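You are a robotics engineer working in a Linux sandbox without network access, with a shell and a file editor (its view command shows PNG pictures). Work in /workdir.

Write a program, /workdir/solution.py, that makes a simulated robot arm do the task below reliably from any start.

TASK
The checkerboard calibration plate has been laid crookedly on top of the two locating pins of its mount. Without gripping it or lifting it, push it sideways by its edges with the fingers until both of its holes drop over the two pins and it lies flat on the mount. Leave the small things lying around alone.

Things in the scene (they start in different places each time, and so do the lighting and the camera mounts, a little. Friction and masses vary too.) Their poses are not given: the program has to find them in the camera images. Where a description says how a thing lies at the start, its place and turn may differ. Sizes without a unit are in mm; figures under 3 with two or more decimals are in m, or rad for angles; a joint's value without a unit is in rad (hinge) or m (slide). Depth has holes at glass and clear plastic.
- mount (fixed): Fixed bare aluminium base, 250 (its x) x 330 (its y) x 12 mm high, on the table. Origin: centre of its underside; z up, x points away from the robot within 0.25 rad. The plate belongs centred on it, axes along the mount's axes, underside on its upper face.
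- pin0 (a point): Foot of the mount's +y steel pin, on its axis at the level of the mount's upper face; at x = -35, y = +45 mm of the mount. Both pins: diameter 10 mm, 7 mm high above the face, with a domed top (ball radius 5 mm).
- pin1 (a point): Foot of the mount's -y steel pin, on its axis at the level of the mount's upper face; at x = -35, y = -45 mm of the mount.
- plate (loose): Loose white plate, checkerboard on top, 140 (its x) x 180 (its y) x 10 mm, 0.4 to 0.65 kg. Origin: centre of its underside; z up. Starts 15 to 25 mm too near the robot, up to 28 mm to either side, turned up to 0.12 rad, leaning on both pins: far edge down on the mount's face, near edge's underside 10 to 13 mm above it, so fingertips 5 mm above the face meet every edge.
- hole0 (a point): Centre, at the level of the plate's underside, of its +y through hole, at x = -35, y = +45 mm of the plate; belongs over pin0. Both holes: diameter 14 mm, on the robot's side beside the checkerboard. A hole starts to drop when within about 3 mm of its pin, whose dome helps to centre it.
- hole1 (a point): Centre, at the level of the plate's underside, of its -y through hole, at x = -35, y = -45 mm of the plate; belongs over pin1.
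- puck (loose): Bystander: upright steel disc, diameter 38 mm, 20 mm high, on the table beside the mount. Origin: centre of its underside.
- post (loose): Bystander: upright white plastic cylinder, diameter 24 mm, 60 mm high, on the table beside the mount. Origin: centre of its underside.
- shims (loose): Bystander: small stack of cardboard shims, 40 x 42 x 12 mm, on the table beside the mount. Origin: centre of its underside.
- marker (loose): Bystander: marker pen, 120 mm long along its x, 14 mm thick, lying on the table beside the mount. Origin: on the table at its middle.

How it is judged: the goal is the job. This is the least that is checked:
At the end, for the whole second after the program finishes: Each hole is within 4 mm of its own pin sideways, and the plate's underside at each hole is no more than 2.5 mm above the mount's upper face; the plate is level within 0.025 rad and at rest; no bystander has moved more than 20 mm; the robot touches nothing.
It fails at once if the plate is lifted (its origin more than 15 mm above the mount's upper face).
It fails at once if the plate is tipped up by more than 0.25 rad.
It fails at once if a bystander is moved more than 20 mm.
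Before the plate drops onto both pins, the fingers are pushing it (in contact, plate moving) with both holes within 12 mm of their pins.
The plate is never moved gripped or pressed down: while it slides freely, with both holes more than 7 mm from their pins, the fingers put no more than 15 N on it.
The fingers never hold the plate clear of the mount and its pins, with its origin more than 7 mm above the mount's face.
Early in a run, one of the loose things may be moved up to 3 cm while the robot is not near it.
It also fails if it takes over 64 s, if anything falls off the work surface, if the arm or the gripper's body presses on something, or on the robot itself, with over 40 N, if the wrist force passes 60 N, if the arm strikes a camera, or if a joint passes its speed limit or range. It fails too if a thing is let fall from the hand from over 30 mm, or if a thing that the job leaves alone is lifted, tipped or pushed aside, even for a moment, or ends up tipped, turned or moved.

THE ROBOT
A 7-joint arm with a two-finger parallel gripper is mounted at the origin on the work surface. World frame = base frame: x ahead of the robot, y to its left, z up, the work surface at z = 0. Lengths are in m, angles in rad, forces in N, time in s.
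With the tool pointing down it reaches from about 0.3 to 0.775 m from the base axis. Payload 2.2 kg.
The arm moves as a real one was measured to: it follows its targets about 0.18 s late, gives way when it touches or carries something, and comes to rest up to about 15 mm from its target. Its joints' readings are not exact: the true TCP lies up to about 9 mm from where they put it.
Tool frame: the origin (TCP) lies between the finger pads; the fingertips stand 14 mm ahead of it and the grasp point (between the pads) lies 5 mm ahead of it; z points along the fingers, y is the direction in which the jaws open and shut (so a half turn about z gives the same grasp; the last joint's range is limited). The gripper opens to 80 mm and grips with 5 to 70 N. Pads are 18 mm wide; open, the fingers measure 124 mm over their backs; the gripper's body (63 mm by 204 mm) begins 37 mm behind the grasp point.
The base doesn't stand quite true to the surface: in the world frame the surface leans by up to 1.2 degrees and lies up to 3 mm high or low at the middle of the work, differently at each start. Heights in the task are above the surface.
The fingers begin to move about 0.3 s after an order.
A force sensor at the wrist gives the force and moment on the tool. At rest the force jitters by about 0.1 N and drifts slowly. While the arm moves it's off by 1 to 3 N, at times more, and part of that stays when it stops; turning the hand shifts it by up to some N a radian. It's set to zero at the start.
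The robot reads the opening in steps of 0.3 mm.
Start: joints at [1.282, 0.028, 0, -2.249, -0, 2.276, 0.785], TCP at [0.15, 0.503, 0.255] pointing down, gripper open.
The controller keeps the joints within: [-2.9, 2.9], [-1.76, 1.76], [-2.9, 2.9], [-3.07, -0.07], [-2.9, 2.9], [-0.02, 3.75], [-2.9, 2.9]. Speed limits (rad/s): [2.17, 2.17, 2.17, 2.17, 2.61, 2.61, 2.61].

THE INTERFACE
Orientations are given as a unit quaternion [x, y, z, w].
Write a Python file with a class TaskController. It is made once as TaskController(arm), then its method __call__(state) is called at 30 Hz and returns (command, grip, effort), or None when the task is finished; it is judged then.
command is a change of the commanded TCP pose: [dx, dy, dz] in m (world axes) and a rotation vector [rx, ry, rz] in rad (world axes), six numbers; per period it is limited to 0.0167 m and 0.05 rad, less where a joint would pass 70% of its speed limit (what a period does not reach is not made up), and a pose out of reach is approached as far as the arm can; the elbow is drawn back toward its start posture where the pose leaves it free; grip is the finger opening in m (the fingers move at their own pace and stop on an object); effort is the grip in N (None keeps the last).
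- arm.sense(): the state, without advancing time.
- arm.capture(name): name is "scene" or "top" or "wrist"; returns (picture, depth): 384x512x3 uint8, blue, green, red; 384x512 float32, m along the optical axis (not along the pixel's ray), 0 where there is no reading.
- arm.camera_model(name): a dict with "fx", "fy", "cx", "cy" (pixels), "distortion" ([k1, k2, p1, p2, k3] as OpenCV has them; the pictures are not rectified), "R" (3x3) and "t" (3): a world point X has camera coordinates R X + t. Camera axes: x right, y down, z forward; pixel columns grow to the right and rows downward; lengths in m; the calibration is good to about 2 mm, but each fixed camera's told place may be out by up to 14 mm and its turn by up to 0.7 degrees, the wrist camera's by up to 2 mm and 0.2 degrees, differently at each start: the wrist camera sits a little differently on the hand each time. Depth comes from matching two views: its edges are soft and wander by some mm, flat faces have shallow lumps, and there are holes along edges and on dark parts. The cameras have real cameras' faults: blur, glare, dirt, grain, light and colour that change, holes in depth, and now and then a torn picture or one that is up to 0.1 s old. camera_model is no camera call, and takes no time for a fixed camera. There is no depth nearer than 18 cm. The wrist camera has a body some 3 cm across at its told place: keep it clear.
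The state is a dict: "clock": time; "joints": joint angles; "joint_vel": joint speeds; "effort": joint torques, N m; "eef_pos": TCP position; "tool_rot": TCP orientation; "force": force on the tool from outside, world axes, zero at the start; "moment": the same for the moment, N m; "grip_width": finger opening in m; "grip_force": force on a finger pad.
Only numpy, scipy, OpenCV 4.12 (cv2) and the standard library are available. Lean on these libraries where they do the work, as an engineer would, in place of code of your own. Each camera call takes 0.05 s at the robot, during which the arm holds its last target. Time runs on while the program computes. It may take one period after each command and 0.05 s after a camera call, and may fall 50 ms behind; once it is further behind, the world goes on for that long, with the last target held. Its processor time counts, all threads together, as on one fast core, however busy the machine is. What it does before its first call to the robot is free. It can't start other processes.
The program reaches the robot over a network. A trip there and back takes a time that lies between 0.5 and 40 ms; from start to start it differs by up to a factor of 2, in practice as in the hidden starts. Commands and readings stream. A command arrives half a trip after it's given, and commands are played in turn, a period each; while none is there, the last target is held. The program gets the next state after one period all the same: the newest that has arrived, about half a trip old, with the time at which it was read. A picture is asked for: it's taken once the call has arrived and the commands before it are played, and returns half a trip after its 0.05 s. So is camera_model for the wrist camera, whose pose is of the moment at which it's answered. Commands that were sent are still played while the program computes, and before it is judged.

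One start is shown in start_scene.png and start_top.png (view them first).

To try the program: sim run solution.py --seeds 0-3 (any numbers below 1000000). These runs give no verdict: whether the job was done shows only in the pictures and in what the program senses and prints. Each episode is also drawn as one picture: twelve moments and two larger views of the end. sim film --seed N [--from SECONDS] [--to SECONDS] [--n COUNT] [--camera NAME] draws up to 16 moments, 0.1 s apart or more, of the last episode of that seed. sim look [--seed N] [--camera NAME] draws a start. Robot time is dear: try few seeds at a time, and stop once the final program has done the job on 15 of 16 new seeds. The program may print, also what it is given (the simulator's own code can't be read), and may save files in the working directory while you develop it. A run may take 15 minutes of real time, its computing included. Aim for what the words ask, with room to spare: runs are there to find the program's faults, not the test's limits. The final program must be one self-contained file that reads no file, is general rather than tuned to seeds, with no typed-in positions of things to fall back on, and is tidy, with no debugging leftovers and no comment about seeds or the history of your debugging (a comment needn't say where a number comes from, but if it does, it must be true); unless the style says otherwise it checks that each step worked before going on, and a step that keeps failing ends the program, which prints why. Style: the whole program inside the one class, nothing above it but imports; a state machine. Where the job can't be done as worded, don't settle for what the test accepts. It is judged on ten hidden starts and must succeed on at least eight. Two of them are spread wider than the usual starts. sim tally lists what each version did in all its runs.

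View /workdir/start_scene.png

View /workdir/start_top.png

```bash
cd /workdir; ls -la; sim --help; sim run --help; sim look --help; sim film --help; nproc; python3 -V
```

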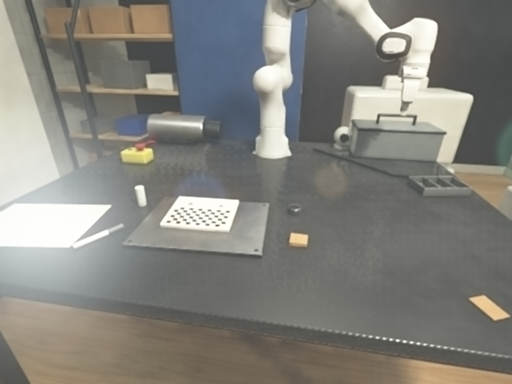

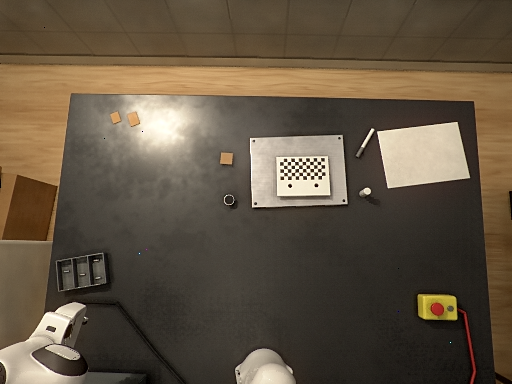

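```text
total 448
drwxr-xr-x  3 agent agent   4096 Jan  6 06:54 .
drwxr-xr-x 23 root  root    4096 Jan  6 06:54 ..
drwxr-xr-x  2 agent agent   4096 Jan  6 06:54 pics
-rw-r--r--  1 agent agent 187727 Jan  1  1970 start_scene.png
-rw-r--r--  1 agent agent 256003 Jan  1  1970 start_top.png
usage: sim [-h] {run,look,film,tally} ...

positional arguments:
  {run,look,film,tally}

options:
  -h, --help            show this help message and exit
usage: sim run [-h] [--seeds SEEDS] [--film] program

positional arguments:
  program

options:
  -h, --help     show this help message and exit
  --seeds SEEDS
  --film
usage: sim look [-h] [--seed SEED] [--camera CAMERA]

options:
  -h, --help       show this help message and exit
  --seed SEED
  --camera CAMERA
usage: sim film [-h] [--seed SEED] [--from START] [--to STOP] [--n N]
                [--camera CAMERA]

options:
  -h, --help       show this help message and exit
  --seed SEED
  --from START
  --to STOP
  --n N
  --camera CAMERA
4
Python 3.13.15
```

```bash
cd /workdir; sim look --seed 1 --camera top; sim look --seed 2 --camera top; sim look --seed 3 --camera top; sim look --seed 1 --camera wrist; ls pics; python3 -c "import cv2,scipy,numpy;print(cv2.__version__,scipy.__version__,numpy.__version__)"; python3 -c "import matplotlib"; sim tally
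```

```text
picture: /workdir/pics/look_1.png
picture: /workdir/pics/look_2.png
picture: /workdir/pics/look_3.png
picture: /workdir/pics/look_4.png
look_1.png
look_2.png
look_3.png
look_4.png
4.12.0 1.16.1 2.3.5
no runs yet
Traceback (most recent call last):
  File "<string>", line 1, in <module>
    import matplotlib
ModuleNotFoundError: No module named 'matplotlib'
```

```bash
cd /workdir; python3 -c "
import cv2,numpy as np
a=[cv2.imread(f'pics/look_{i}.png') for i in (1,2,3,4)]
print([x.shape for x in a])
cv2.imwrite('m.png',np.vstack([np.hstack(a[:2]),np.hstack(a[2:])]))"
```

View /workdir/m.png

```text
[(384, 512, 3), (384, 512, 3), (384, 512, 3), (384, 512, 3)]
```

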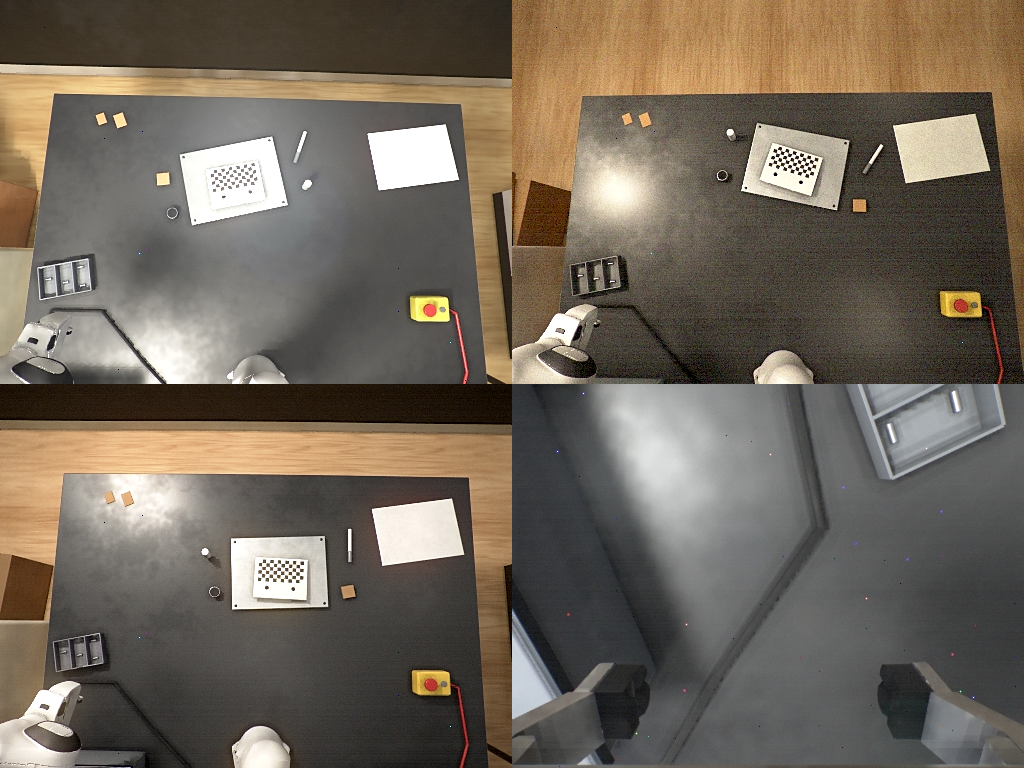

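```bash
mkdir -p /workdir/data; cd /workdir; cat > probe.py <<'E'
import numpy as np, pickle, time
from scipy.spatial.transform import Rotation as Rot
class TaskController:
    def __init__(s, arm):
        s.arm=arm; s.g=s.run(); s.log=[]; s.shots=[]
    def __call__(s, st):
        s.st=st; s.log.append((dict(st), getattr(s,'p',None)))
        try: return next(s.g)
        except StopIteration:
            pickle.dump((s.log,s.shots),open(f'/workdir/data/p_{int(time.time()*1000)}.pkl','wb')); return None
    def shot(s,n):
        im,d=s.arm.capture(n); m=s.arm.camera_model(n); s.shots.append((n,im,d,m,s.arm.sense()))
    def go(s,p,yaw,T,w=1.0):
        R=Rot.from_euler('z',yaw)*Rot.from_euler('x',np.pi)
        dp=np.array(p)-s.p; dr=(R*s.R.inv()).as_rotvec(); n=int(T*30); p0=s.p.copy()
        u=(1-np.cos(np.linspace(0,np.pi,n+1)))/2
        for a,b in zip(u,u[1:]):
            s.p=p0+dp*b
            yield np.r_[dp,dr]*(b-a),0.08,None
        s.R=R
        for i in range(int(w*30)): yield np.zeros(6),0.08,None
        print(p,yaw,np.round((s.st['eef_pos']-s.p)*1000,1),np.round((Rot.from_quat(s.st['tool_rot'])*R.inv()).as_rotvec(),4),np.round(s.st['force'],1))
    def run(s):
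        s.p=np.array(s.st['eef_pos']); s.R=Rot.from_quat(s.st['tool_rot'])
        print(s.st, s.R.as_matrix())
        for n in ('top','scene','wrist'):
            s.shot(n); print(n,s.shots[-1][3])
        yield from s.go([0.48,-0.05,0.28],0,3); s.shot('wrist'); s.shot('top')
        yield from s.go([0.48,-0.05,0.2],0,1); s.shot('wrist')
        yield from s.go([0.45,-0.05,0.09],0,1); s.shot('wrist')
        for k in range(6): yield from s.go([0.451+k*.001,-0.05,0.09],0,.1,.5)
        yield from s.go([0.48,-0.05,0.09],0,3); s.shot('wrist')
        yield from s.go([0.55,-0.15,0.12],1.57,2.5); s.shot('wrist')
E
sim run probe.py --seeds 0
```

```text
seed 0: ran (21.22 s)
  peaks (forces smoothed over 0.04 s; joint_speed as a share of its limit): {'wrist_N': 0.8, 'joint_speed': 0.4}
  printed:
    {'clock': 0.0, 'joints': array([ 1.28189865e+00,  3.12902117e-02,  1.02272269e-04, -2.24851296e+00,
           -1.99243985e-07,  2.27627696e+00,  7.85402435e-01]), 'joint_vel': array([-1.19586817e-03, -4.05254175e-04, -1.24117914e-03, -1.04480930e-04,
            5.76062603e-04,  1.61679225e-03, -5.25764523e-05]), 'effort': array([-1.08631189e-01, -2.99804082e+01, -6.39833303e-02,  2.10203698e+01,
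            4.72120763e-01,  2.35574473e+00,  1.82262016e-02]), 'eef_pos': array([0.14945985, 0.50306082, 0.25295867]), 'tool_rot': array([ 0.80149824,  0.59799454, -0.00141404,  0.00105312]), 'force': array([0., 0., 0.]), 'moment': array([-0.00322195, -0.00208407, -0.00484632]), 'grip_force': 0.0, 'grip_width': 0.080631} [[ 2.84801067e-01  9.58586114e-01 -1.00717854e-03]
     [ 9.58580157e-01 -2.84802848e-01 -3.37931365e-03]
     [-3.52621046e-03 -3.02923096e-06 -9.99993783e-01]]
    top {'fx': 345.12, 'fy': 344.74666666666667, 'cx': 263.21733333333333, 'cy': 191.98, 'distortion': array([-5.457e-02,  6.415e-02,  2.800e-04, -1.000e-05, -2.073e-02]), 'R': array([[ 0.00523078, -0.99992375, -0.01118587],
           [-0.98577434, -0.00327692, -0.16804231],
           [ 0.16799284,  0.01190574, -0.98571632]]), 't': array([-0.0027571 ,  0.58823602,  1.10661915])}
    scene {'fx': 279.75466666666665, 'fy': 279.584, 'cx': 256.57733333333334, 'cy': 195.42533333333333, 'distortion': array([0., 0., 0., 0., 0.]), 'R': array([[-0.17155014,  0.98487194,  0.02445013],
           [ 0.43015399,  0.0972077 , -0.89750666],
           [-0.88630587, -0.14345007, -0.44032259]]), 't': array([ 0.10358014, -0.20466092,  1.33914717])}
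    wrist {'fx': 315.0, 'fy': 314.56, 'cx': 258.204, 'cy': 193.02, 'distortion': array([-0.05506,  0.06144, -0.00035,  0.00123, -0.02112]), 'R': array([[ 9.58579599e-01, -2.84824699e-01,  2.07668660e-04],
           [-2.70146206e-01, -9.08947495e-01,  3.17546026e-01],
           [-9.02561913e-02, -3.04449243e-01, -9.48242837e-01]]), 't': array([-0.00144779,  0.45563259,  0.50230323])}
    [0.48, -0.05, 0.28] 0 [-4.4  1.3 -2. ] [-0.0128 -0.0153 -0.0124] [ 1.  -1.1 -0.2]
    [0.48, -0.05, 0.2] 0 [-1.1  1.  -0.1] [-0.0154  0.0128 -0.0113] [ 1.  -0.9 -0.3]
    [0.45, -0.05, 0.09] 0 [-0.8  1.9 -1. ] [-0.0078  0.0124 -0.0107] [ 1.  -0.9 -0.1]
    [0.451, -0.05, 0.09] 0 [-1.8  2.2 -1.1] [-0.0052  0.0119 -0.0114] [ 0.7 -1.3 -0.1]
    [0.452, -0.05, 0.09] 0 [-2.7  2.5 -1.1] [-0.0031  0.0115 -0.0119] [ 0.8 -1.4  0. ]
    [0.453, -0.05, 0.09] 0 [-3.6  2.7 -1.1] [-0.0014  0.0111 -0.0123] [ 0.8 -1.3  0.1]
    [0.454, -0.05, 0.09] 0 [-4.6  3.  -1.1] [-0.      0.0107 -0.0125] [ 1.  -1.2  0.1]
    [0.455, -0.05, 0.09] 0 [-5.5  3.2 -1.1] [ 0.0011  0.0104 -0.0127] [ 0.7 -1.2 -0.1]
    [0.456, -0.05, 0.09] 0 [-5.6  3.2 -0.7] [ 0.0018  0.0088 -0.0128] [ 0.8 -1.2  0. ]
    [0.48, -0.05, 0.09] 0 [-5.   3.1  1.1] [ 0.0019 -0.0147 -0.0088] [ 0.6 -1.2 -0.1]
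    [0.55, -0.15, 0.12] 1.57 [-5.1  3.2 -0.5] [ 0.0002 -0.0072 -0.0163] [-0.   0.4 -0. ]
seed 0 drawn, picture: /workdir/pics/film_1_0.png
1 run
```

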